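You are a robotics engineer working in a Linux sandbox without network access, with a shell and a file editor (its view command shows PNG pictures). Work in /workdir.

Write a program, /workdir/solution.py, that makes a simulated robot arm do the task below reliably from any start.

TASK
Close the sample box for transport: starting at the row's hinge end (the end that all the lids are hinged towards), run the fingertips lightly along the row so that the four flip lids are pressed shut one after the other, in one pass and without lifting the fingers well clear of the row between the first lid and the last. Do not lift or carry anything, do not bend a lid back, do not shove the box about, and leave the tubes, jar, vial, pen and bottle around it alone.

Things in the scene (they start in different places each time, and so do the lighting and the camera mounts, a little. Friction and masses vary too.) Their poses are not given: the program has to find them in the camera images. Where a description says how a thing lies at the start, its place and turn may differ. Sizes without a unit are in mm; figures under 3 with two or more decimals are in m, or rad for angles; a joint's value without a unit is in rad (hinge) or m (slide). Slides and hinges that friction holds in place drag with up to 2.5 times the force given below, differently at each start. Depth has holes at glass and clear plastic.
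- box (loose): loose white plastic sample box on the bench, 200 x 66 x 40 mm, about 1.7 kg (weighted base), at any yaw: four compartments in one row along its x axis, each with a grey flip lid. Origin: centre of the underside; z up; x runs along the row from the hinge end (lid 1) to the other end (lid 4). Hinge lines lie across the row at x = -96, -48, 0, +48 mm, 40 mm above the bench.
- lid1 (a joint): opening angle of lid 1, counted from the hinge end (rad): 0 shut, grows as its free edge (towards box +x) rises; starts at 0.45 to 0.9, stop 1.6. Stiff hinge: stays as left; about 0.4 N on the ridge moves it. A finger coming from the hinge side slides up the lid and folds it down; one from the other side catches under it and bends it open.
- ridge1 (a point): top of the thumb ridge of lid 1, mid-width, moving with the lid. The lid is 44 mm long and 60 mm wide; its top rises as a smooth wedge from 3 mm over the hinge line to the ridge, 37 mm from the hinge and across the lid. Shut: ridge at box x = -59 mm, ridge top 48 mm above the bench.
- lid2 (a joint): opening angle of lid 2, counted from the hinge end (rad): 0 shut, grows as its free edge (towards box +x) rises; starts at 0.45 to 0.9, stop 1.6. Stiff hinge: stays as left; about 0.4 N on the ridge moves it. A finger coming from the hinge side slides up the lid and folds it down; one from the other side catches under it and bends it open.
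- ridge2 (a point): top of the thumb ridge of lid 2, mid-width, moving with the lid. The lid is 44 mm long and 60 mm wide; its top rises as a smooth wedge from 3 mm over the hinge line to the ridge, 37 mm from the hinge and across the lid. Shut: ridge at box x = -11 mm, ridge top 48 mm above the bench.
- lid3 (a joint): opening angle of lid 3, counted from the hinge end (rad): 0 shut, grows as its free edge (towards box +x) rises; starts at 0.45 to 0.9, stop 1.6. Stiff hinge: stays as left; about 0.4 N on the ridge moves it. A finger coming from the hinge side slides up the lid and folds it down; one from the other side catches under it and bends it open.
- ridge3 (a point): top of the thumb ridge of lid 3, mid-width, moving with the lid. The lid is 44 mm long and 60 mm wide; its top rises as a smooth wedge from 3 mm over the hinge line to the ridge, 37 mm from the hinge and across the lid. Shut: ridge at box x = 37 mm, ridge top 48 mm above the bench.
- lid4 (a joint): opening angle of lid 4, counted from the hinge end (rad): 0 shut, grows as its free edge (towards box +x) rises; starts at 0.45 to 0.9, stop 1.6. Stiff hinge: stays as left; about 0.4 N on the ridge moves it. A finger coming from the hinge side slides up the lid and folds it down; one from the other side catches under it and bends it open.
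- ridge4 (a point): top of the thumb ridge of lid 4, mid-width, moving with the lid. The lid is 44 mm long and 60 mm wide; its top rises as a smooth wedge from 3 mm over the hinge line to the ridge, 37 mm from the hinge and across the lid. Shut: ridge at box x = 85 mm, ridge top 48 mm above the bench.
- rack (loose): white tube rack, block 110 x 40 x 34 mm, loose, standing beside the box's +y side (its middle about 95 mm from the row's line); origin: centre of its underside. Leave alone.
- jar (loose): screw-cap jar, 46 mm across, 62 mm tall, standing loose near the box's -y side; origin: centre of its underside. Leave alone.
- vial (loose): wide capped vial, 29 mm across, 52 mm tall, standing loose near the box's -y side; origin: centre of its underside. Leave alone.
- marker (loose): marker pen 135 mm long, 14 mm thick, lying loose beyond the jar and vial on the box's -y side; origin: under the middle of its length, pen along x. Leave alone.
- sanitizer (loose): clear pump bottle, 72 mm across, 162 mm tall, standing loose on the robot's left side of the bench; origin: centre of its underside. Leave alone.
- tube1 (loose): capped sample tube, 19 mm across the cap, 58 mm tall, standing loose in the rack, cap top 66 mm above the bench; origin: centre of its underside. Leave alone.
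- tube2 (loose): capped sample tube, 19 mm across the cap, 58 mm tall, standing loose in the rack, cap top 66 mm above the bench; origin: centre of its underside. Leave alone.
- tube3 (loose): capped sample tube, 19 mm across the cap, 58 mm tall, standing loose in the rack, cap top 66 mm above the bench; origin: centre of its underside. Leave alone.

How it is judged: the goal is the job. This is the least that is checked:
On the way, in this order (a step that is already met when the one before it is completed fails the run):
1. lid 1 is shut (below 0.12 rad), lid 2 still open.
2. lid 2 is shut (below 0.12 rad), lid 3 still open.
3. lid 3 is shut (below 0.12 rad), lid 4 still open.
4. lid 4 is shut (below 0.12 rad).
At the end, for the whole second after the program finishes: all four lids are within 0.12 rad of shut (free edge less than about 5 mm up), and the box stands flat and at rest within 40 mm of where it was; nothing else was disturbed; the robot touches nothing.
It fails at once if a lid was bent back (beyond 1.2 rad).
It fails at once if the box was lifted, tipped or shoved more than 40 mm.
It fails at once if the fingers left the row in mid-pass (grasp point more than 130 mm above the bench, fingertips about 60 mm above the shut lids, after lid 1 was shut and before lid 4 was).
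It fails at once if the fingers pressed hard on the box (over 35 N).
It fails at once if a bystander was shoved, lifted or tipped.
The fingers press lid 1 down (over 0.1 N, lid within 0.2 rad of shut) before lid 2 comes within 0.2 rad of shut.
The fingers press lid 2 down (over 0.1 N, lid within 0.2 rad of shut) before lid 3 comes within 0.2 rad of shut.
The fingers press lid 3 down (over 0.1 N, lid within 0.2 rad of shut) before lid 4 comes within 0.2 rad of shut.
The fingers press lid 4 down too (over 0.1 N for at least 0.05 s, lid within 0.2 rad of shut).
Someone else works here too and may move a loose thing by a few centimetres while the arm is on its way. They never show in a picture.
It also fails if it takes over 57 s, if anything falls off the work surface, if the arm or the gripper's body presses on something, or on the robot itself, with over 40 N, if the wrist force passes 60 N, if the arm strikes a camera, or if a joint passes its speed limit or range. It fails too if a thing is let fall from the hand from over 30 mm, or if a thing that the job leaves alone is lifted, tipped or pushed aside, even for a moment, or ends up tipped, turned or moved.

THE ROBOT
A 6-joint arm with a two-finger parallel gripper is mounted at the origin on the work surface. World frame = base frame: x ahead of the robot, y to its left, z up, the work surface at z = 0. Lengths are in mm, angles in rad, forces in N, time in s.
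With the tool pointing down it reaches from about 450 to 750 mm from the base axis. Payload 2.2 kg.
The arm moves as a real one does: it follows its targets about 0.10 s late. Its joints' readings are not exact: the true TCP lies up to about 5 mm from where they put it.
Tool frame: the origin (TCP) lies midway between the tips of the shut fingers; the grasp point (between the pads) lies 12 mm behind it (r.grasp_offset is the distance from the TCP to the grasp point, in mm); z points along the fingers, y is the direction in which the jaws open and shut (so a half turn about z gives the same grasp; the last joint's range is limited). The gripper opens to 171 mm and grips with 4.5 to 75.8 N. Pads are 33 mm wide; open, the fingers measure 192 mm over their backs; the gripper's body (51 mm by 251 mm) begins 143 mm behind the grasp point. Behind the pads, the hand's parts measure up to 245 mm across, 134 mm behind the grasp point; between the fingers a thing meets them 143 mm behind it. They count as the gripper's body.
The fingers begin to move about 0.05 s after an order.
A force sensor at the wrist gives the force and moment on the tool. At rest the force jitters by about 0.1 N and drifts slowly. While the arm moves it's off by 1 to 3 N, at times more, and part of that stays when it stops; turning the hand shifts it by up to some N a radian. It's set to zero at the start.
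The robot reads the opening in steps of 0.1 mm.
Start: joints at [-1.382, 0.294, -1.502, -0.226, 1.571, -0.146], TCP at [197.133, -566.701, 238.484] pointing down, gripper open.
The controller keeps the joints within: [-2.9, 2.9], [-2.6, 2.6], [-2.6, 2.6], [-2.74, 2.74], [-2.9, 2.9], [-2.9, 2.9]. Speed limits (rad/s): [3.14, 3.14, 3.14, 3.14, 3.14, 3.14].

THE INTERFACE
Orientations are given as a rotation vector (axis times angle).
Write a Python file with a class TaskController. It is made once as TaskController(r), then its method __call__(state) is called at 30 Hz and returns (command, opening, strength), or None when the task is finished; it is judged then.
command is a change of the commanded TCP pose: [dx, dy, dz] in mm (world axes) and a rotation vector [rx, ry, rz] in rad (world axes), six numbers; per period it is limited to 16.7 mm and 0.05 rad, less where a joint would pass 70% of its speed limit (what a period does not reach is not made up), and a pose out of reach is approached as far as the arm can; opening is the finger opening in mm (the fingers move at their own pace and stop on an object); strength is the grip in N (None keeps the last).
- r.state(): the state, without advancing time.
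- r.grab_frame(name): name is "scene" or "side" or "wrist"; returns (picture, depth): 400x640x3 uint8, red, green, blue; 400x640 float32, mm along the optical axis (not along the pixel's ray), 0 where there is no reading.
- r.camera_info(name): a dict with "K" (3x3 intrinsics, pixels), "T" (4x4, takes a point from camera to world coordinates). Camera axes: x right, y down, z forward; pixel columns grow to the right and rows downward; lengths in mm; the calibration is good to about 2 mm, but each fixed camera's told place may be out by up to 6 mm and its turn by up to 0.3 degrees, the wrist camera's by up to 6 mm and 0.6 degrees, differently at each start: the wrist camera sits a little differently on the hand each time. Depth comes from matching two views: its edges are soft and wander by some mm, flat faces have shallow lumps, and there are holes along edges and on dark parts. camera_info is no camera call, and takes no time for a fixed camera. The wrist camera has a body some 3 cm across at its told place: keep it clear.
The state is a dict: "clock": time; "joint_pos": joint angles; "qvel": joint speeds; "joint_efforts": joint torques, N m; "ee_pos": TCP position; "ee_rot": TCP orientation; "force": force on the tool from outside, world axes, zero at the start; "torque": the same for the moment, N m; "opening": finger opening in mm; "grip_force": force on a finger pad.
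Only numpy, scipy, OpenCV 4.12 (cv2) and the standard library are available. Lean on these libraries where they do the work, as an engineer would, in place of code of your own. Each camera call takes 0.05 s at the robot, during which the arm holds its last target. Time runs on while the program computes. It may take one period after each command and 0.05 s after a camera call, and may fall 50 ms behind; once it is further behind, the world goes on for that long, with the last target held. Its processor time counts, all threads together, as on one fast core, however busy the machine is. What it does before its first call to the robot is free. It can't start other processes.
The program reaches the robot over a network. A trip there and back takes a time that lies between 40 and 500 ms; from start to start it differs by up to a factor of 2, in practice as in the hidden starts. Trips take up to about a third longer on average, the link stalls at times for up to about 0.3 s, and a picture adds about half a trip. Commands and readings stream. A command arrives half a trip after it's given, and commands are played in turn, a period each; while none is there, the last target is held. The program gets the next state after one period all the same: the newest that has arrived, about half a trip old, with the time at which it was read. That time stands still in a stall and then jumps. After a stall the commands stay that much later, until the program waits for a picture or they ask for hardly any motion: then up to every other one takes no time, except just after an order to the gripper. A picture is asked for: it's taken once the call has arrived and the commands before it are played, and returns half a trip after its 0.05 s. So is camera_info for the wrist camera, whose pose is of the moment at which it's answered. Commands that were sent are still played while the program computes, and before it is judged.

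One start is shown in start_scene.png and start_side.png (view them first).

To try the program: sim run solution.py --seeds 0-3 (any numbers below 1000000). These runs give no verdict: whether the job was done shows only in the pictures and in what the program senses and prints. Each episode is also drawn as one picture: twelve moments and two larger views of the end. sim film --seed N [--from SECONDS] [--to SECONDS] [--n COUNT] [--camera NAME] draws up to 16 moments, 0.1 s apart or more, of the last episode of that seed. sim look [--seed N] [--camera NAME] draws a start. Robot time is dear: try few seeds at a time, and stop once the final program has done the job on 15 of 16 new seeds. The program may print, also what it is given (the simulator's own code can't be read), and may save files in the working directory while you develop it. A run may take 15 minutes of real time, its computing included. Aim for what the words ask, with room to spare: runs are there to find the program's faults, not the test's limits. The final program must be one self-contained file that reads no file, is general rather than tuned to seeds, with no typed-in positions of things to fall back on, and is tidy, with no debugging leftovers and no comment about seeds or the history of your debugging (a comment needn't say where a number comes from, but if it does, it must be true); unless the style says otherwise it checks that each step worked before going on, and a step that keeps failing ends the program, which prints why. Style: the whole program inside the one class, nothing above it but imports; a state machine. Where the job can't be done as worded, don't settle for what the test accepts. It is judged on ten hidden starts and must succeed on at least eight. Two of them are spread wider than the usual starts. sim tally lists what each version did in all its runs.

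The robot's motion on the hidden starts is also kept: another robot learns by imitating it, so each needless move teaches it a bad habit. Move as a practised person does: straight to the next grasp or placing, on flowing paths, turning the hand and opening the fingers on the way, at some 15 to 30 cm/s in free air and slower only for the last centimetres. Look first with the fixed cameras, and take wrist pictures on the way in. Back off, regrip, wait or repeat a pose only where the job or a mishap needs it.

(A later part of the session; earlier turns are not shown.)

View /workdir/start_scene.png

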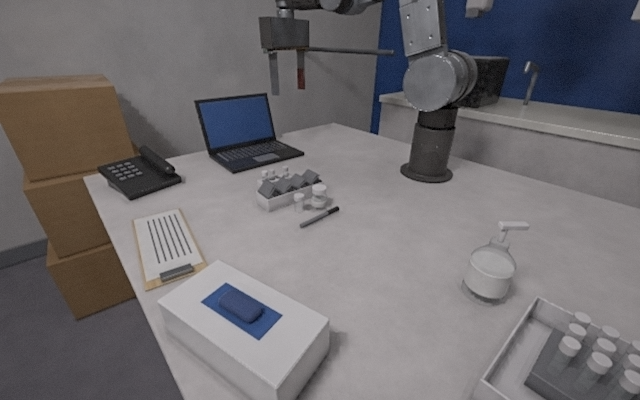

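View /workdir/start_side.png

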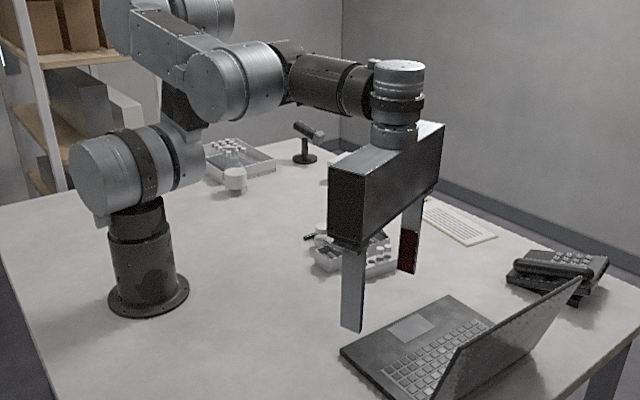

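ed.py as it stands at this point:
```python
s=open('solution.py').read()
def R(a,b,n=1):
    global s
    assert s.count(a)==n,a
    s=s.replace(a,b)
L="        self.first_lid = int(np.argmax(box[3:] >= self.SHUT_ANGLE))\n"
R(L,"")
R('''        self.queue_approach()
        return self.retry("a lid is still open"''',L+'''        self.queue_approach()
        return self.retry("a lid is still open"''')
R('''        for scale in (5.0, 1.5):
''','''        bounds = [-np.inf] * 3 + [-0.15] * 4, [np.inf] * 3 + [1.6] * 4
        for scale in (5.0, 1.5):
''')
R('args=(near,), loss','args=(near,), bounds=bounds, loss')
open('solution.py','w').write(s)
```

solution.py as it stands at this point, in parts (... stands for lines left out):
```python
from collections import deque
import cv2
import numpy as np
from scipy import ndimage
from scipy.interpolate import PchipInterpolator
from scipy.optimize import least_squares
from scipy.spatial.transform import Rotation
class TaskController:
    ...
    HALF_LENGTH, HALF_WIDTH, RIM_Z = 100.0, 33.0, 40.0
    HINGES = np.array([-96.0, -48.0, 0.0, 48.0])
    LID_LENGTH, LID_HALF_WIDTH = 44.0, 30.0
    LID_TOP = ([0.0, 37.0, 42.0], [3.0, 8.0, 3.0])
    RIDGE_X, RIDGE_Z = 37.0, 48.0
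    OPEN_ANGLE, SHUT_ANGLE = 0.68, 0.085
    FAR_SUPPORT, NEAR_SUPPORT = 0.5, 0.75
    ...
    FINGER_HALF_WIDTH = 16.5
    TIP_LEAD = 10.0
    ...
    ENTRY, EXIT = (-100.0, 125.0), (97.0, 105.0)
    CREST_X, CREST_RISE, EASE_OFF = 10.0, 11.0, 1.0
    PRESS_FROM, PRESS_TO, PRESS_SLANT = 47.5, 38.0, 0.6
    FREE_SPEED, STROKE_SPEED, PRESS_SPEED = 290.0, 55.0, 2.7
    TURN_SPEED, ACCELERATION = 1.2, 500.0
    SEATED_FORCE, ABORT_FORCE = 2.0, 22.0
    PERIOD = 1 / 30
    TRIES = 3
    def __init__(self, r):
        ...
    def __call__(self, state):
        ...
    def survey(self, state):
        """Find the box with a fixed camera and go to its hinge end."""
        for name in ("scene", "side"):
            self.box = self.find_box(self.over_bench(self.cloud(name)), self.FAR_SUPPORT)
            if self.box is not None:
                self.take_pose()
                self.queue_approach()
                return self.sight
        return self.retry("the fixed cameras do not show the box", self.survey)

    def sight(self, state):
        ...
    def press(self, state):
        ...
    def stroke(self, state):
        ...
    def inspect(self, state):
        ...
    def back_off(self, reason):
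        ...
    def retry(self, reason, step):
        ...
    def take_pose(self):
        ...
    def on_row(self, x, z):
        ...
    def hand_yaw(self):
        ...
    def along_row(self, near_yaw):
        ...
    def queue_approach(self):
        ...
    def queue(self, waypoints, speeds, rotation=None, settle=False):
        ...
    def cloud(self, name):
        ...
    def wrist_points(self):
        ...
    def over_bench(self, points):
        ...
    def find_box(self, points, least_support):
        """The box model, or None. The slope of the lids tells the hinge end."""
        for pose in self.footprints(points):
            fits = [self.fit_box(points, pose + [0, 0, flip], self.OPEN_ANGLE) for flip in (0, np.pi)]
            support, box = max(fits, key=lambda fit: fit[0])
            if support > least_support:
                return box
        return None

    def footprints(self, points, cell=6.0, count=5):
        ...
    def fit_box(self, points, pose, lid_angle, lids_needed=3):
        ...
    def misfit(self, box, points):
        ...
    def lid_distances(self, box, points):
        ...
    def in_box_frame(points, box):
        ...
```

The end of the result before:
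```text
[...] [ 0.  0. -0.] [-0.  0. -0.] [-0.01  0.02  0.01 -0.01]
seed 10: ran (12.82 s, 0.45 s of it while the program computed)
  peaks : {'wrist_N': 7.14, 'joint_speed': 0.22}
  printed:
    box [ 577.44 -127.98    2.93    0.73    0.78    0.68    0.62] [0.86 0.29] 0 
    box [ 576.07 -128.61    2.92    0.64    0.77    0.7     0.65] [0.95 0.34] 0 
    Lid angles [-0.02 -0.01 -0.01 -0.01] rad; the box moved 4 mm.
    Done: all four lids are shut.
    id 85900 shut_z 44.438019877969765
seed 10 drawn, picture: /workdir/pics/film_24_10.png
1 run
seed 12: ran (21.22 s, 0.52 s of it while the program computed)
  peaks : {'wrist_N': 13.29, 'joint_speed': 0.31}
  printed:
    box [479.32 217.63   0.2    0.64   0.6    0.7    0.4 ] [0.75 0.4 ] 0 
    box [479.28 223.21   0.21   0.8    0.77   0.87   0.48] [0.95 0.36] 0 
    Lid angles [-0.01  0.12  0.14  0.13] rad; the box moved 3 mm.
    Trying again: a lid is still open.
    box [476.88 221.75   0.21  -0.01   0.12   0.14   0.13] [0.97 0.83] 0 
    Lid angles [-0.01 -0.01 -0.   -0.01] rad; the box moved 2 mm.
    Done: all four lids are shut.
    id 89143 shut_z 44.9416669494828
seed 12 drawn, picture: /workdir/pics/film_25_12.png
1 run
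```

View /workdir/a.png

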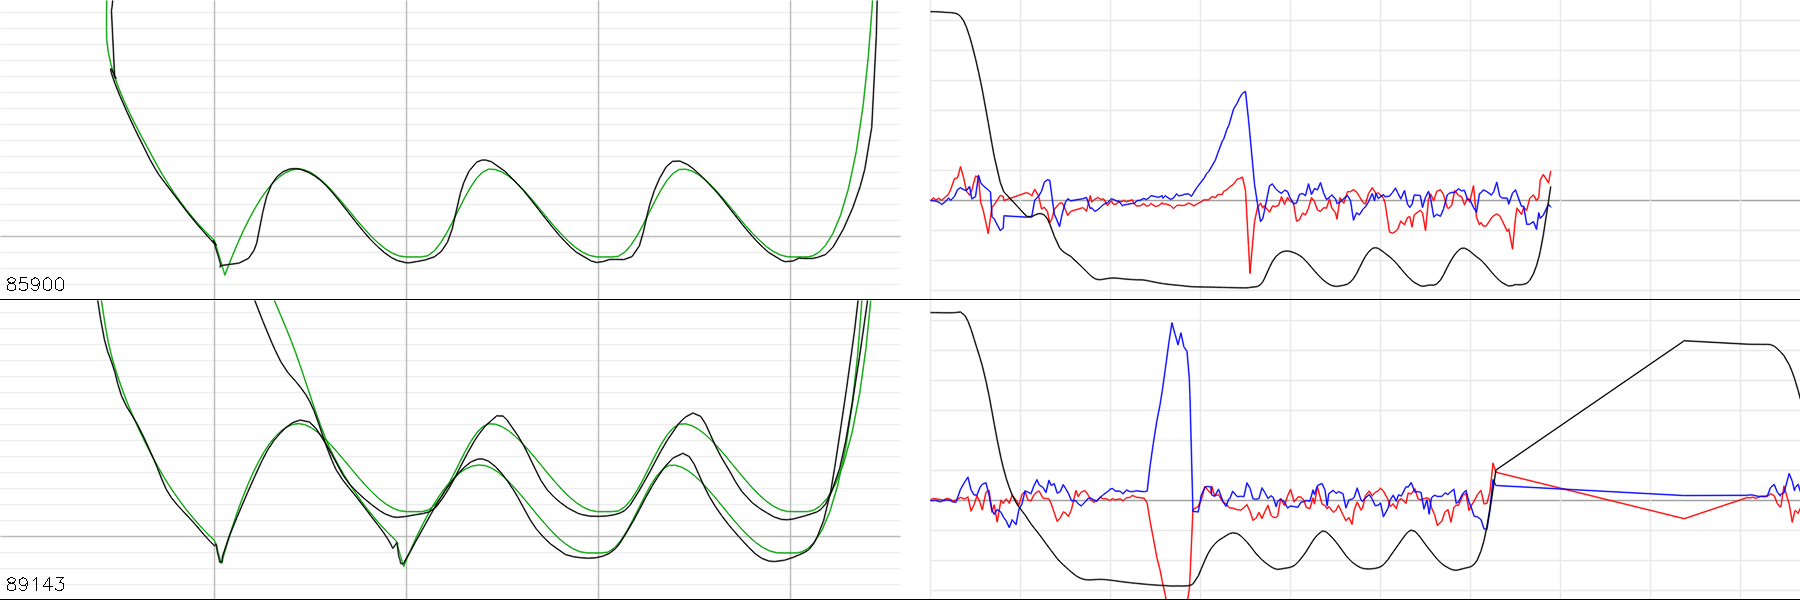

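```bash
cd /workdir; cat > ed.py <<'E'
s=open('solution.py').read()
def R(a,b,n=1):
    global s
    assert s.count(a)==n,a
    s=s.replace(a,b)
R('''"""The box model, or None. The slope of the lids tells the hinge end."""''','''"""The box model, or None. The slope of the lids tells the hinge end, until they are pressed flat."""''')
R('''            fits = [self.fit_box(points, pose + [0, 0, flip], self.OPEN_ANGLE) for flip in (0, np.pi)]
''','''            ways = [pose, pose + [0, 0, np.pi]]
            if self.shut_z is not None:
                ways = [max(ways, key=lambda way: np.cos(way[2] - self.box[2]))]
            fits = [self.fit_box(points, way, self.OPEN_ANGLE) for way in ways]
''')
R('''            self.box = self.find_box(self.over_bench(self.cloud(name)), self.FAR_SUPPORT)
            if self.box is not None:
''','''            box = self.find_box(self.over_bench(self.cloud(name)), self.FAR_SUPPORT)
            if box is not None:
                self.box = box
''')
open('solution.py','w').write(s)
E
python3 ed.py; cat solution.py; sim run solution.py --seeds 100-107 | tee f1.txt | grep -v printed: | sed 's/(forces smoothed.*limit)//'
```

```text
from collections import deque

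import cv2
import numpy as np
from scipy import ndimage
from scipy.interpolate import PchipInterpolator
from scipy.optimize import least_squares
from scipy.spatial.transform import Rotation


class TaskController:
    """Shuts the four flip lids of the sample box with one stroke of the shut fingertips.

    States: survey -> sight -> press -> stroke -> inspect. A state runs when the motion queued
    before it has been sent; it queues more motion and returns the next state (None ends the run).

    The box slides at a few newtons, so the stroke undulates: the tips meet each lid well away
    from its hinge and come down to the shut height, felt on the first lid, only at the ridge.
    """

    # The box in its own frame. A box model is (x, y, yaw, four lid angles).
    HALF_LENGTH, HALF_WIDTH, RIM_Z = 100.0, 33.0, 40.0
    HINGES = np.array([-96.0, -48.0, 0.0, 48.0])
    LID_LENGTH, LID_HALF_WIDTH = 44.0, 30.0
    LID_TOP = ([0.0, 37.0, 42.0], [3.0, 8.0, 3.0])
    RIDGE_X, RIDGE_Z = 37.0, 48.0
    OPEN_ANGLE, SHUT_ANGLE = 0.68, 0.085
    FAR_SUPPORT, NEAR_SUPPORT = 0.5, 0.75

    # The hand. Its jaws lie along the row, so one fingertip's edge leads the TCP.
    FINGER_HALF_WIDTH = 16.5
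    TIP_LEAD = 10.0

    # The motion. Places are (x along the row, z); CREST_X counts from each hinge.
    ENTRY, EXIT = (-100.0, 125.0), (97.0, 105.0)
    CREST_X, CREST_RISE, EASE_OFF = 10.0, 11.0, 1.0
    PRESS_FROM, PRESS_TO, PRESS_SLANT = 47.5, 38.0, 0.6
    FREE_SPEED, STROKE_SPEED, PRESS_SPEED = 290.0, 55.0, 2.7
    TURN_SPEED, ACCELERATION = 1.2, 500.0
    SEATED_FORCE, ABORT_FORCE = 2.0, 22.0
    PERIOD = 1 / 30
    TRIES = 3

    def __init__(self, r):
        self.r = r
        self.step = self.survey
        self.path = deque()
        self.failures = {}
        self.position = self.rotation = None
        self.box = None
        self.first_lid = 0
        self.press_from = self.PRESS_FROM
        self.free_force = None
        self.felt = {}
        self.shut_z = None

    def __call__(self, state):
        if self.free_force is not None and np.linalg.norm(state["force"] - self.free_force) > self.ABORT_FORCE:
            self.press_from += 4
            self.step = self.back_off("the fingers pressed too hard")
        while not self.path:
            if self.step is None:
                return None
            self.step = self.step(state)
        position, rotation = self.path.popleft()
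        command = np.r_[position - self.position, (rotation * self.rotation.inv()).as_rotvec()]
        self.position, self.rotation = position, rotation
        return command, 0.0, 40.0

    # States

    def survey(self, state):
        """Find the box with a fixed camera and go to its hinge end."""
        for name in ("scene", "side"):
            box = self.find_box(self.over_bench(self.cloud(name)), self.FAR_SUPPORT)
            if box is not None:
                self.box = box
                self.take_pose()
                self.queue_approach()
                return self.sight
        return self.retry("the fixed cameras do not show the box", self.survey)

    def sight(self, state):
        """Locate the box from close by, since it may have been moved, and fold the first lid."""
        box = self.find_box(self.wrist_points(), self.NEAR_SUPPORT)
        if box is None:
            return self.retry("the wrist camera does not show the box", self.survey)
        self.box = box
        if box[3:].max() < self.SHUT_ANGLE:
            return self.inspect
        if np.linalg.norm(self.on_row(*self.ENTRY) - self.position) > 70:
            self.queue_approach()
            return self.retry("the hinge end is not under the hand", self.sight)
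        hinge = self.HINGES[self.first_lid] - self.TIP_LEAD
        self.free_force = self.r.state()["force"]
        self.felt = {}
        self.queue([self.on_row(hinge + self.CREST_X, self.press_from + 26),
                    self.on_row(hinge + self.CREST_X + 12, self.press_from + 10),
                    self.on_row(hinge + self.RIDGE_X, self.press_from)],
                   [self.FREE_SPEED, self.STROKE_SPEED, self.STROKE_SPEED],
                   self.along_row(self.hand_yaw()))
        return self.press

    def press(self, state):
        """Ease the first lid down until it seats: that tells the height of the shut ridges.

        The tips keep advancing meanwhile; going straight down, their friction would jam the lid.
        """
        fresh = state["clock"] not in self.felt
        self.felt[state["clock"]] = state["force"][2]
        force = np.array(list(self.felt.values()))
        rise = force[-3:] - np.median(force)
        height = state["ee_pos"][2]
        if rise[-1] > self.SEATED_FORCE and rise.min() > self.SEATED_FORCE / 3 and height < self.RIDGE_Z + 6:
            self.shut_z = height
            return self.stroke
        if self.position[2] < self.PRESS_TO:
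            return self.back_off("the first lid did not seat")
        slant = self.on_row(self.PRESS_SLANT, -1) - self.on_row(0, 0)
        self.path.append((self.position + fresh * self.PRESS_SPEED * self.PERIOD * slant, self.rotation))
        return self.press

    def stroke(self, state):
        """Run over the remaining lids and rise off the far end."""
        low = self.shut_z + self.EASE_OFF
        way = []
        for hinge in self.HINGES[self.first_lid + 1:] - self.TIP_LEAD:
            way += [self.on_row(hinge + self.CREST_X, low + self.CREST_RISE),
                    self.on_row(hinge + self.RIDGE_X, low),
                    self.on_row(hinge + self.RIDGE_X + 4, low)]
        self.queue(way + [self.on_row(*self.EXIT)], [self.STROKE_SPEED] * len(way) + [self.FREE_SPEED], settle=True)
        return self.inspect

    def inspect(self, state):
        """Check in a wrist picture that every lid is shut."""
        self.free_force = None
        points = self.wrist_points()
        support, box = self.fit_box(points, self.box[:3], 0.0, lids_needed=4)
        if support < self.NEAR_SUPPORT:
            return self.retry("the box cannot be made out after the stroke", self.inspect)
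        moved = np.linalg.norm(box[:2] - self.box[:2])
        print(f"Lid angles {np.round(box[3:], 2)} rad; the box moved {moved:.0f} mm.")
        self.box = box
        if box[3:].max() < self.SHUT_ANGLE:
            print("Done: all four lids are shut.")
            return None
        self.first_lid = int(np.argmax(box[3:] >= self.SHUT_ANGLE))
        self.queue_approach()
        return self.retry("a lid is still open", self.sight)

    def back_off(self, reason):
        """Leave the row upwards and start again from the hinge end."""
        self.free_force = None
        self.path.clear()
        self.queue([np.r_[self.position[:2], self.EXIT[1]]], [self.FREE_SPEED], settle=True)
        return self.retry(reason, self.sight)

    def retry(self, reason, step):
        self.failures[reason] = self.failures.get(reason, 0) + 1
        if self.failures[reason] < self.TRIES:
            print(f"Trying again: {reason}.")
            return step
        print(f"Giving up: {reason}.")
        return None

    # Motion

    def take_pose(self):
        """Count commands from the pose of the resting arm."""
        state = self.r.state()
        self.position, self.rotation = np.array(state["ee_pos"]), Rotation.from_rotvec(state["ee_rot"])

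    def on_row(self, x, z):
        return np.array([self.box[0] + x * np.cos(self.box[2]), self.box[1] + x * np.sin(self.box[2]), z])

    def hand_yaw(self):
        x, y, _ = self.rotation.apply([1, 0, 0])
        return np.arctan2(y, x)

    def along_row(self, near_yaw):
        """Fingers down, jaws along the row: of the two such turns, the one nearer to near_yaw."""
        yaw = near_yaw + (self.box[2] - near_yaw) % np.pi - np.pi / 2
        return Rotation.from_euler("xz", [np.pi, yaw])

    def queue_approach(self):
        """Go above the hinge end, staying high for the first half of the way."""
        goal = self.on_row(*self.ENTRY)
        midway = self.position + [0.5, 0.5, 0.15] * (goal - self.position)
        base_turn = np.arctan2(goal[1], goal[0]) - np.arctan2(self.position[1], self.position[0])
        rotation = self.along_row(self.hand_yaw() + base_turn / 2)
        self.queue([midway, goal], [self.FREE_SPEED] * 2, rotation, settle=True)

    def queue(self, waypoints, speeds, rotation=None, settle=False):
        """Queue one smooth motion through the waypoints, each leg with its own top speed.

        With settle, the lagging arm is given time to arrive, as a wrist picture needs.
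        """
        knots = np.vstack([self.position, waypoints])
        at = np.r_[0, np.cumsum(np.linalg.norm(np.diff(knots, axis=0), axis=1) + 1e-3)]
        turn = np.zeros(3) if rotation is None else (rotation * self.rotation.inv()).as_rotvec()
        s = np.linspace(0, at[-1], 300)
        limit = np.array(speeds)[np.searchsorted(at[1:-1], s)]
        limit = np.minimum(limit, self.TURN_SPEED * at[-1] / (np.linalg.norm(turn) + 1e-9))
        limit[[0, -1]] = 0
        speed = np.sqrt((limit ** 2 + 2 * self.ACCELERATION * np.abs(s - s[:, None])).min(axis=1))
        time = np.r_[0, np.cumsum(2 * np.diff(s) / (speed[1:] + speed[:-1]))]
        ticks = np.linspace(0, time[-1], int(time[-1] / self.PERIOD) + 2)[1:]
        done = np.pad(np.interp(ticks, time, s), (0, 4 * settle), mode="edge")
        for position, share in zip(PchipInterpolator(at, knots)(done), done / at[-1]):
            self.path.append((position, Rotation.from_rotvec(share * turn) * self.rotation))

    # Vision

    def cloud(self, name):
        """World points of a new depth picture, without those smeared across edges."""
        depth = self.r.grab_frame(name)[1]
        info = self.r.camera_info(name)
        K, T = np.asarray(info["K"]), np.asarray(info["T"])
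        depth = cv2.medianBlur(depth, 3)
        jump = cv2.morphologyEx(depth, cv2.MORPH_GRADIENT, cv2.getStructuringElement(cv2.MORPH_CROSS, (3, 3)))
        v, u = np.nonzero(jump < 9 * depth / K[0, 0])
        rays = np.c_[u, v, np.ones(len(u))] @ (T[:3, :3] @ np.linalg.inv(K)).T
        return rays * depth[v, u, None] + T[:3, 3]

    def wrist_points(self):
        """Wrist camera points, shifted so that the fingers seen in them lie where they really are."""
        points = self.cloud("wrist")
        self.take_pose()
        x, y, z = self.rotation.inv().apply(points - self.position).T
        fingers = (z > -60) & (z < -15) & (np.abs(x - self.FINGER_HALF_WIDTH) < 14) & (np.abs(y) < 30)
        if fingers.sum() > 200:
            face = np.median(x[fingers])
            middle = np.percentile(y[fingers & (np.abs(x - face) < 2)], [5, 95]).mean()
            points -= self.rotation.apply([face - self.FINGER_HALF_WIDTH, middle, 0])
        return self.over_bench(points[z > 25])

    def over_bench(self, points):
        """The points around the arm's reach, with z counted from the bench as the camera sees it."""
        reach = np.hypot(points[:, 0], points[:, 1])
        points = points[(reach > 250) & (reach < 920) & (points[:, 2] > -25) & (points[:, 2] < 200)]
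        basis = np.c_[points[:, :2], np.ones(len(points))]
        some, height = basis[::13], points[::13, 2]
        plane = np.zeros(3)
        for band in (18, 9, 5, 3, 2, 1, 1, 1, 1, 1):
            above = height - some @ plane
            flat = (above < band) & (above > -3 * band)
            plane = np.linalg.lstsq(some[flat], height[flat], rcond=None)[0]
        points[:, 2] -= basis @ plane
        return points

    def find_box(self, points, least_support):
        """The box model, or None. The slope of the lids tells the hinge end, until they are pressed flat."""
        for pose in self.footprints(points):
            ways = [pose, pose + [0, 0, np.pi]]
            if self.shut_z is not None:
                ways = [max(ways, key=lambda way: np.cos(way[2] - self.box[2]))]
            fits = [self.fit_box(points, way, self.OPEN_ANGLE) for way in ways]
            support, box = max(fits, key=lambda fit: fit[0])
            if support > least_support:
                return box
        return None

    def footprints(self, points, cell=6.0, count=5):
        """Poses (x, y, yaw) of the likeliest free-standing, box-sized blocks in the height map."""
        if len(points) < 1000:
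            return []
        corner = points[:, :2].min(axis=0)
        index = np.rint((points[:, :2] - corner) / cell).astype(int)
        top = np.full(index.max(axis=0) + 1, -np.inf)
        np.maximum.at(top, tuple(index.T), points[:, 2])
        gap, nearest = ndimage.distance_transform_edt(np.isinf(top), return_indices=True)
        top, seen = top[tuple(nearest)], gap < 1.5
        boxlike = np.float32(seen * np.select([(top < 6) | (top > 84), top > 28], [-2, 1]))
        raised = np.float32(seen & (top > 20))
        grid = cell * np.mgrid[-23:24, -23:24, :1].reshape(3, -1).T
        yaws = np.linspace(0, np.pi, 18, endpoint=False)
        scores = []
        for yaw in yaws:
            x, y, _ = self.in_box_frame(grid, (0, 0, yaw))
            outside = np.maximum(np.abs(x) - self.HALF_LENGTH, np.abs(y) - self.HALF_WIDTH).reshape(47, 47)
            body, ring = outside < 0, (outside > 10) & (outside < 24)
            scores.append(cv2.filter2D(boxlike, -1, body / body.sum(), borderType=cv2.BORDER_CONSTANT)
                          - cv2.filter2D(raised, -1, ring / ring.sum(), borderType=cv2.BORDER_CONSTANT))
        score, best_yaw = np.max(scores, axis=0), yaws[np.argmax(scores, axis=0)]
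        peaks = np.argwhere((score == ndimage.maximum_filter(score, 21)) & (score > 0.2))
        peaks = sorted(map(tuple, peaks), key=lambda at: -score[at])[:count]
        return [np.r_[corner + cell * np.array(at), best_yaw[at]] for at in peaks]

    def fit_box(self, points, pose, lid_angle, lids_needed=3):
        """Refine a pose to (support, box model).

        Support is the share of the points above the rim that lie on a lid; 0 if too few lids show.
        """
        box = np.r_[pose, np.full(4, lid_angle)]
        points = points[(points[:, 2] > 15) & (points[:, 2] < 95)]
        bounds = [-np.inf] * 3 + [-0.15] * 4, [np.inf] * 3 + [1.6] * 4
        for scale in (5.0, 1.5):
            x, y, _ = self.in_box_frame(points, box)
            near = points[(np.abs(x) < self.HALF_LENGTH + 15) & (np.abs(y) < self.HALF_WIDTH + 10)]
            if len(near) < 200:
                return 0.0, box
            near = near[::len(near) // 1500 + 1]
            box = least_squares(self.misfit, box, args=(near,), bounds=bounds, loss="cauchy", f_scale=scale,
                                x_scale=[1, 1, 0.01] + [0.03] * 4, ftol=1e-3, max_nfev=15).x
        high = near[near[:, 2] > self.RIM_Z + 3]
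        on_lids = (self.lid_distances(box, high) < 3).sum(axis=1)
        if np.count_nonzero(on_lids >= 10) < lids_needed:
            return 0.0, box
        return on_lids.sum() / len(high), box

    def misfit(self, box, points):
        """Distance of each point from the body or the nearest lid top."""
        x, y, z = self.in_box_frame(points, box)
        body = np.maximum.reduce([np.abs(x) - self.HALF_LENGTH, np.abs(y) - self.HALF_WIDTH, z - self.RIM_Z])
        body = np.where(z > self.RIM_Z + 3, np.inf, np.abs(np.maximum(body, -2.0)))
        return np.minimum(body, self.lid_distances(box, points).min(axis=0))

    def lid_distances(self, box, points):
        x, y, z = self.in_box_frame(points, box)
        dx, dz = x - self.HINGES[:, None], z - self.RIM_Z
        cos, sin = np.cos(box[3:, None]), np.sin(box[3:, None])
        along, up = cos * dx + sin * dz, cos * dz - sin * dx
        return np.sqrt((up - np.interp(along, *self.LID_TOP)) ** 2
                       + (along - np.clip(along, 0, self.LID_LENGTH)) ** 2
                       + np.maximum(np.abs(y) - self.LID_HALF_WIDTH, 0) ** 2)

    @staticmethod
    def in_box_frame(points, box):
        cos, sin = np.cos(box[2]), np.sin(box[2])
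        dx, dy = points[:, 0] - box[0], points[:, 1] - box[1]
        return cos * dx + sin * dy, cos * dy - sin * dx, points[:, 2]
seed 100: ran (12.8 s, 0.38 s of it while the program computed)
  peaks : {'wrist_N': 10.4, 'joint_speed': 0.21}
    Lid angles [-0.02 -0.02 -0.02 -0.02] rad; the box moved 2 mm.
    Done: all four lids are shut.
seed 101: ran (12.79 s, 0.38 s of it while the program computed)
  peaks : {'wrist_N': 7.53, 'joint_speed': 0.17}
    Lid angles [-0.02 -0.02 -0.   -0.02] rad; the box moved 1 mm.
    Done: all four lids are shut.
seed 102: ran (12.31 s, 0.28 s of it while the program computed)
  peaks : {'wrist_N': 7.78, 'joint_speed': 0.32}
    Lid angles [-0.01 -0.01 -0.01 -0.01] rad; the box moved 2 mm.
    Done: all four lids are shut.
seed 103: ran (12.17 s, 0.38 s of it while the program computed)
  peaks : {'wrist_N': 12.45, 'joint_speed': 0.34}
    Lid angles [-0.02 -0.02 -0.02 -0.01] rad; the box moved 2 mm.
    Done: all four lids are shut.
seed 104: ran (12.21 s, 0.31 s of it while the program computed)
  peaks : {'wrist_N': 10.1, 'joint_speed': 0.23}
    Lid angles [-0.02 -0.01  0.   -0.  ] rad; the box moved 2 mm.
    Done: all four lids are shut.
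seed 105: ran (12.87 s, 0.38 s of it while the program computed)
  peaks : {'wrist_N': 10.1, 'joint_speed': 0.23}
    Lid angles [-0.01 -0.02 -0.02 -0.02] rad; the box moved 5 mm.
    Done: all four lids are shut.
seed 106: ran (12.26 s, 0.29 s of it while the program computed)
  peaks : {'wrist_N': 7.84, 'joint_speed': 0.18}
    Lid angles [-0.01 -0.01 -0.01 -0.01] rad; the box moved 2 mm.
    Done: all four lids are shut.
seed 107: ran (13.16 s, 0.37 s of it while the program computed)
  peaks : {'wrist_N': 6.42, 'joint_speed': 0.27}
    Lid angles [-0.02 -0.02 -0.03 -0.02] rad; the box moved 3 mm.
    Done: all four lids are shut.
seed 100 drawn, picture: /workdir/pics/film_33_100.png
seed 101 drawn, picture: /workdir/pics/film_33_101.png
seed 102 drawn, picture: /workdir/pics/film_33_102.png
seed 103 drawn, picture: /workdir/pics/film_33_103.png
seed 104 drawn, picture: /workdir/pics/film_33_104.png
seed 105 drawn, picture: /workdir/pics/film_33_105.png
seed 106 drawn, picture: /workdir/pics/film_33_106.png
seed 107 drawn, picture: /workdir/pics/film_33_107.png
8 run
```

```bash
cd /workdir; sim run solution.py --seeds 108-115 | tee f2.txt | grep -v -e printed: -e drawn | sed 's/(forces smoothed.*limit)//'
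python3 - <<'E'
import cv2,glob,numpy as np
ims=[]
for s in range(100,116):
    im=cv2.imread(glob.glob(f'pics/film_*_{s}.png')[0])
    t=np.hstack([im[:225,:300],im[450:675,900:],cv2.resize(im[675:,:600],(300,225),interpolation=3)])
    cv2.putText(t,str(s),(5,215),0,.6,(0,255,255),2);ims.append(t)
cv2.imwrite('b.png',np.vstack([np.hstack(ims[i:i+2]) for i in range(0,16,2)]))
E
sim film --seed 103 --from 5.5 --to 11.5 --n 16 --camera wrist
```

View /workdir/b.png

```text
seed 108: ran (11.78 s, 0.3 s of it while the program computed)
  peaks : {'wrist_N': 10.76, 'joint_speed': 0.2}
    Lid angles [-0.03 -0.03 -0.01 -0.01] rad; the box moved 2 mm.
    Done: all four lids are shut.
seed 109: ran (11.84 s, 0.4 s of it while the program computed)
  peaks : {'wrist_N': 11.09, 'joint_speed': 0.24}
    Lid angles [-0.01 -0.01 -0.   -0.  ] rad; the box moved 3 mm.
    Done: all four lids are shut.
seed 110: ran (13.02 s, 0.32 s of it while the program computed)
  peaks : {'wrist_N': 12.4, 'joint_speed': 0.22}
    Lid angles [-0.01 -0.01  0.   -0.01] rad; the box moved 3 mm.
    Done: all four lids are shut.
seed 111: ran (12.73 s, 0.29 s of it while the program computed)
  peaks : {'wrist_N': 6.56, 'joint_speed': 0.31}
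    Lid angles [-0.01  0.01  0.   -0.  ] rad; the box moved 3 mm.
    Done: all four lids are shut.
seed 112: ran (12.91 s, 0.29 s of it while the program computed)
  peaks : {'wrist_N': 7.62, 'joint_speed': 0.26}
    Lid angles [-0.02 -0.03 -0.02 -0.03] rad; the box moved 6 mm.
    Done: all four lids are shut.
seed 113: ran (11.47 s, 0.38 s of it while the program computed)
  peaks : {'wrist_N': 12.03, 'joint_speed': 0.23}
    Lid angles [-0. -0. -0.  0.] rad; the box moved 3 mm.
    Done: all four lids are shut.
seed 114: ran (11.73 s, 0.28 s of it while the program computed)
  peaks : {'wrist_N': 9.52, 'joint_speed': 0.25}
    Lid angles [-0.01 -0.01 -0.   -0.  ] rad; the box moved 3 mm.
    Done: all four lids are shut.
seed 115: ran (12.48 s, 0.27 s of it while the program computed)
  peaks : {'wrist_N': 7.82, 'joint_speed': 0.2}
    Lid angles [-0.01 -0.02 -0.01 -0.02] rad; the box moved 4 mm.
    Done: all four lids are shut.
8 run
picture: /workdir/pics/part_0_103.png
```

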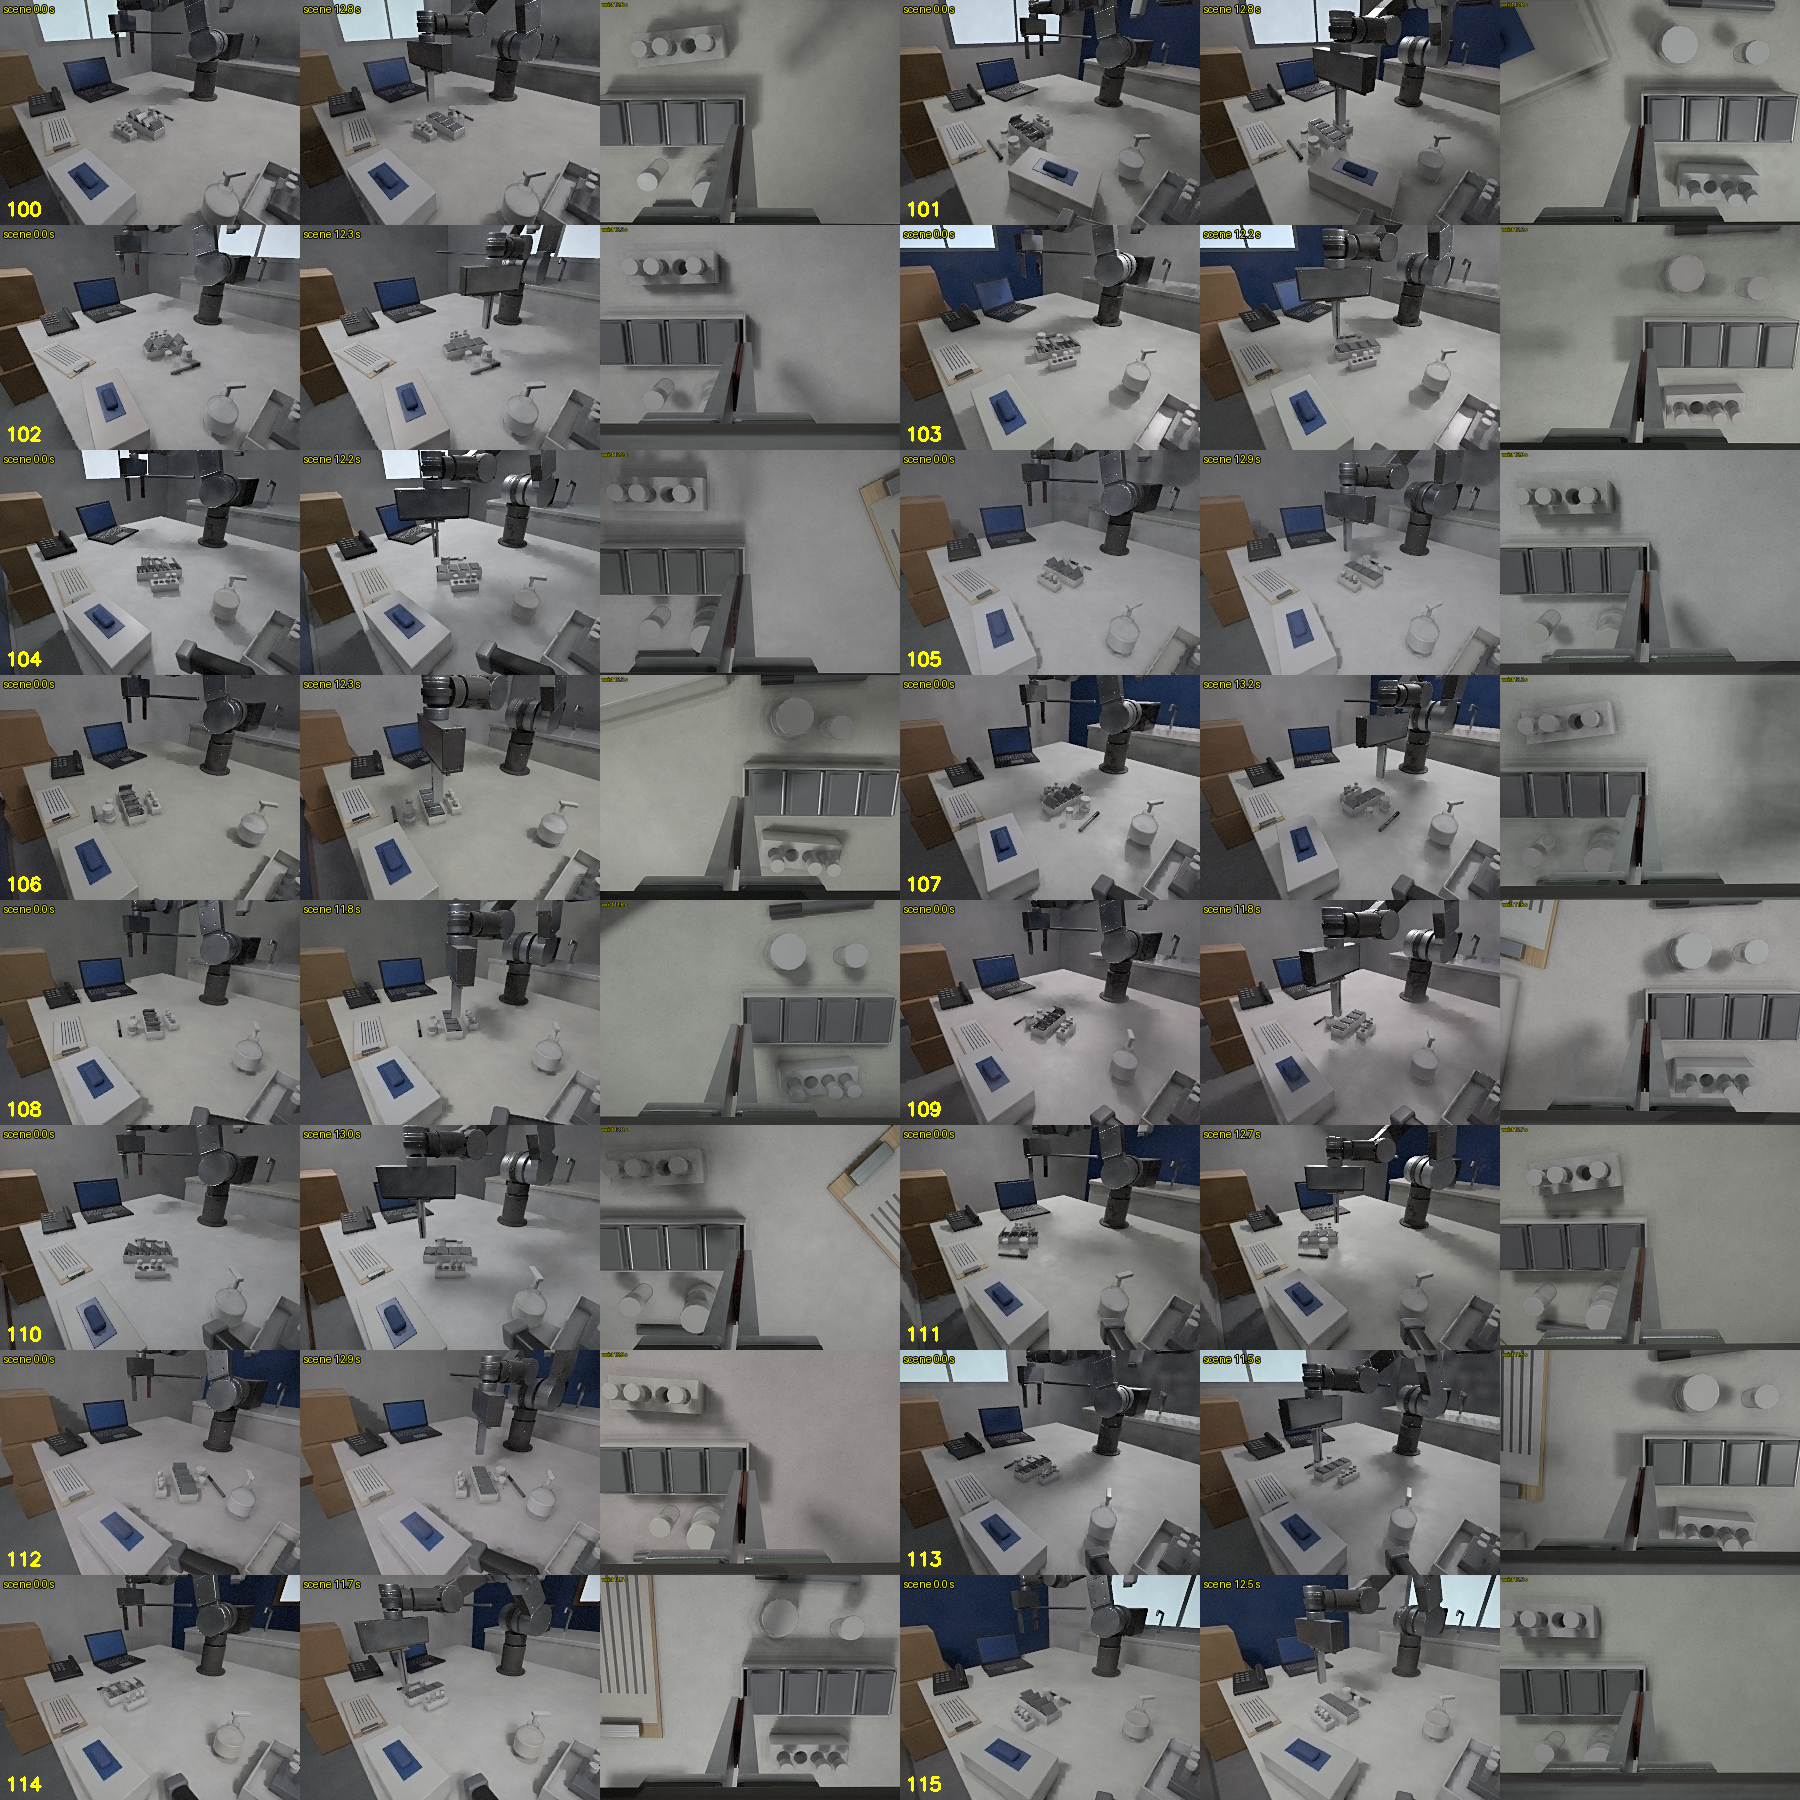

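View /workdir/pics/part_0_103.png

```bash
cd /workdir; sim tally; mkdir -p dev; mv *.py *.txt *.sh a.png b.png d dev/; mv dev/solution.py .; rm -rf __pycache__; ls
```

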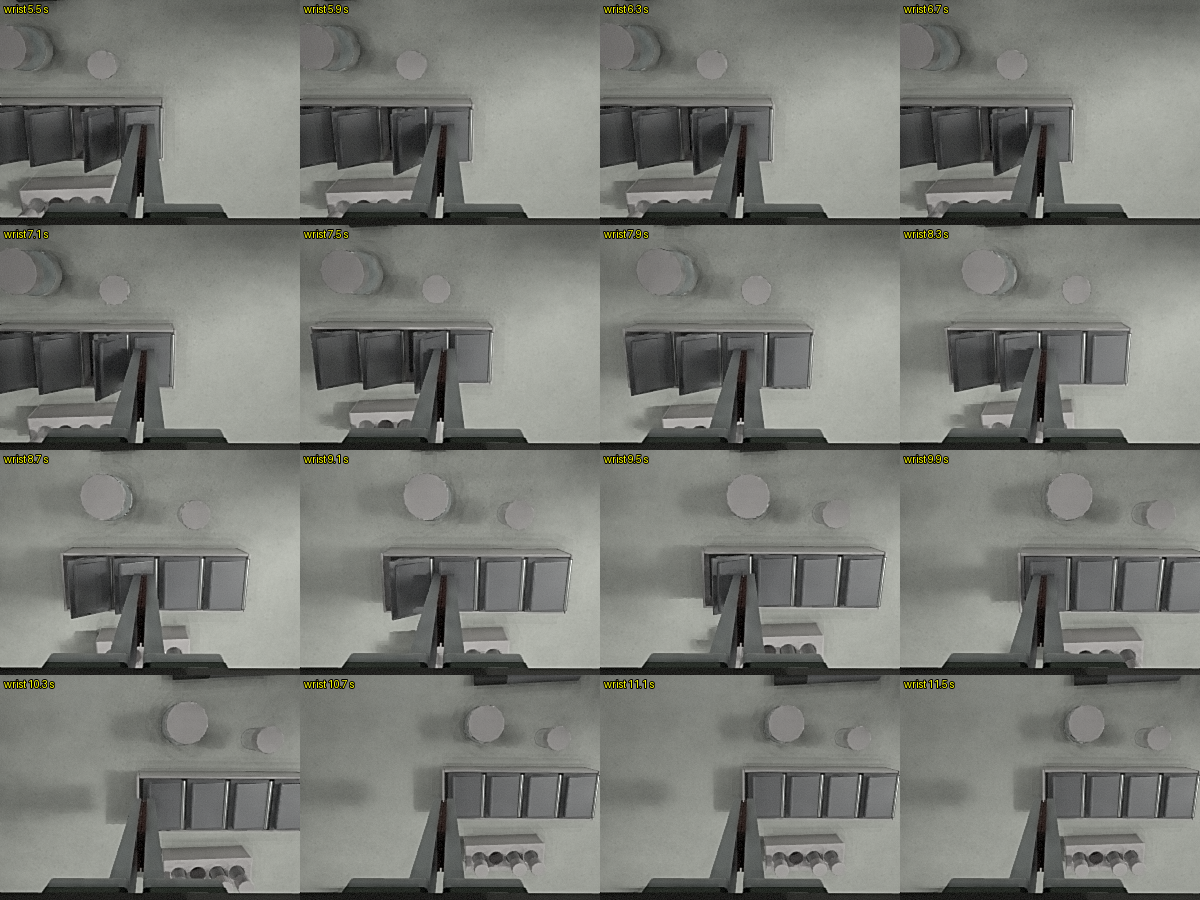

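```text
version 1, probe.py: 6 runs, on seeds 0-5; peak wrist force 0 N, highest fall 0 mm, largest shift of a thing to be left alone 0 mm
version 2, exp.py: 2 runs, on seeds 0-1; peak wrist force 10 N, highest fall 0 mm, largest shift of a thing to be left alone 142 mm
version 3, dev.py: 4 runs, on seeds 0-3; peak wrist force 14 N, highest fall 0 mm, largest shift of a thing to be left alone 10 mm
version 4, dev.py: 7 runs, on seeds 0,4-9; peak wrist force 15 N, highest fall 0 mm, largest shift of a thing to be left alone 2 mm
version 5, dev2.py: 1 runs, on seeds 10; peak wrist force 7 N, highest fall 0 mm, largest shift of a thing to be left alone 0 mm
version 6, dev2.py: 1 runs, on seeds 11; peak wrist force 10 N, highest fall 0 mm, largest shift of a thing to be left alone 1 mm
version 7, dev2.py: 1 runs, on seeds 12; peak wrist force 13 N, highest fall 0 mm, largest shift of a thing to be left alone 1 mm
version 8, dev2.py: 1 runs, on seeds 13; peak wrist force 11 N, highest fall 0 mm, largest shift of a thing to be left alone 1 mm
version 9, dev2.py: 1 runs, on seeds 10; peak wrist force 7 N, highest fall 0 mm, largest shift of a thing to be left alone 0 mm
version 10, dev2.py: 1 runs, on seeds 12; peak wrist force 13 N, highest fall 0 mm, largest shift of a thing to be left alone 2 mm
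version 11, solution.py as it stands: 16 runs, on seeds 100-115; peak wrist force 12 N, highest fall 0 mm, largest shift of a thing to be left alone 1 mm
dev
pics
solution.py
start_scene.png
start_side.png
```

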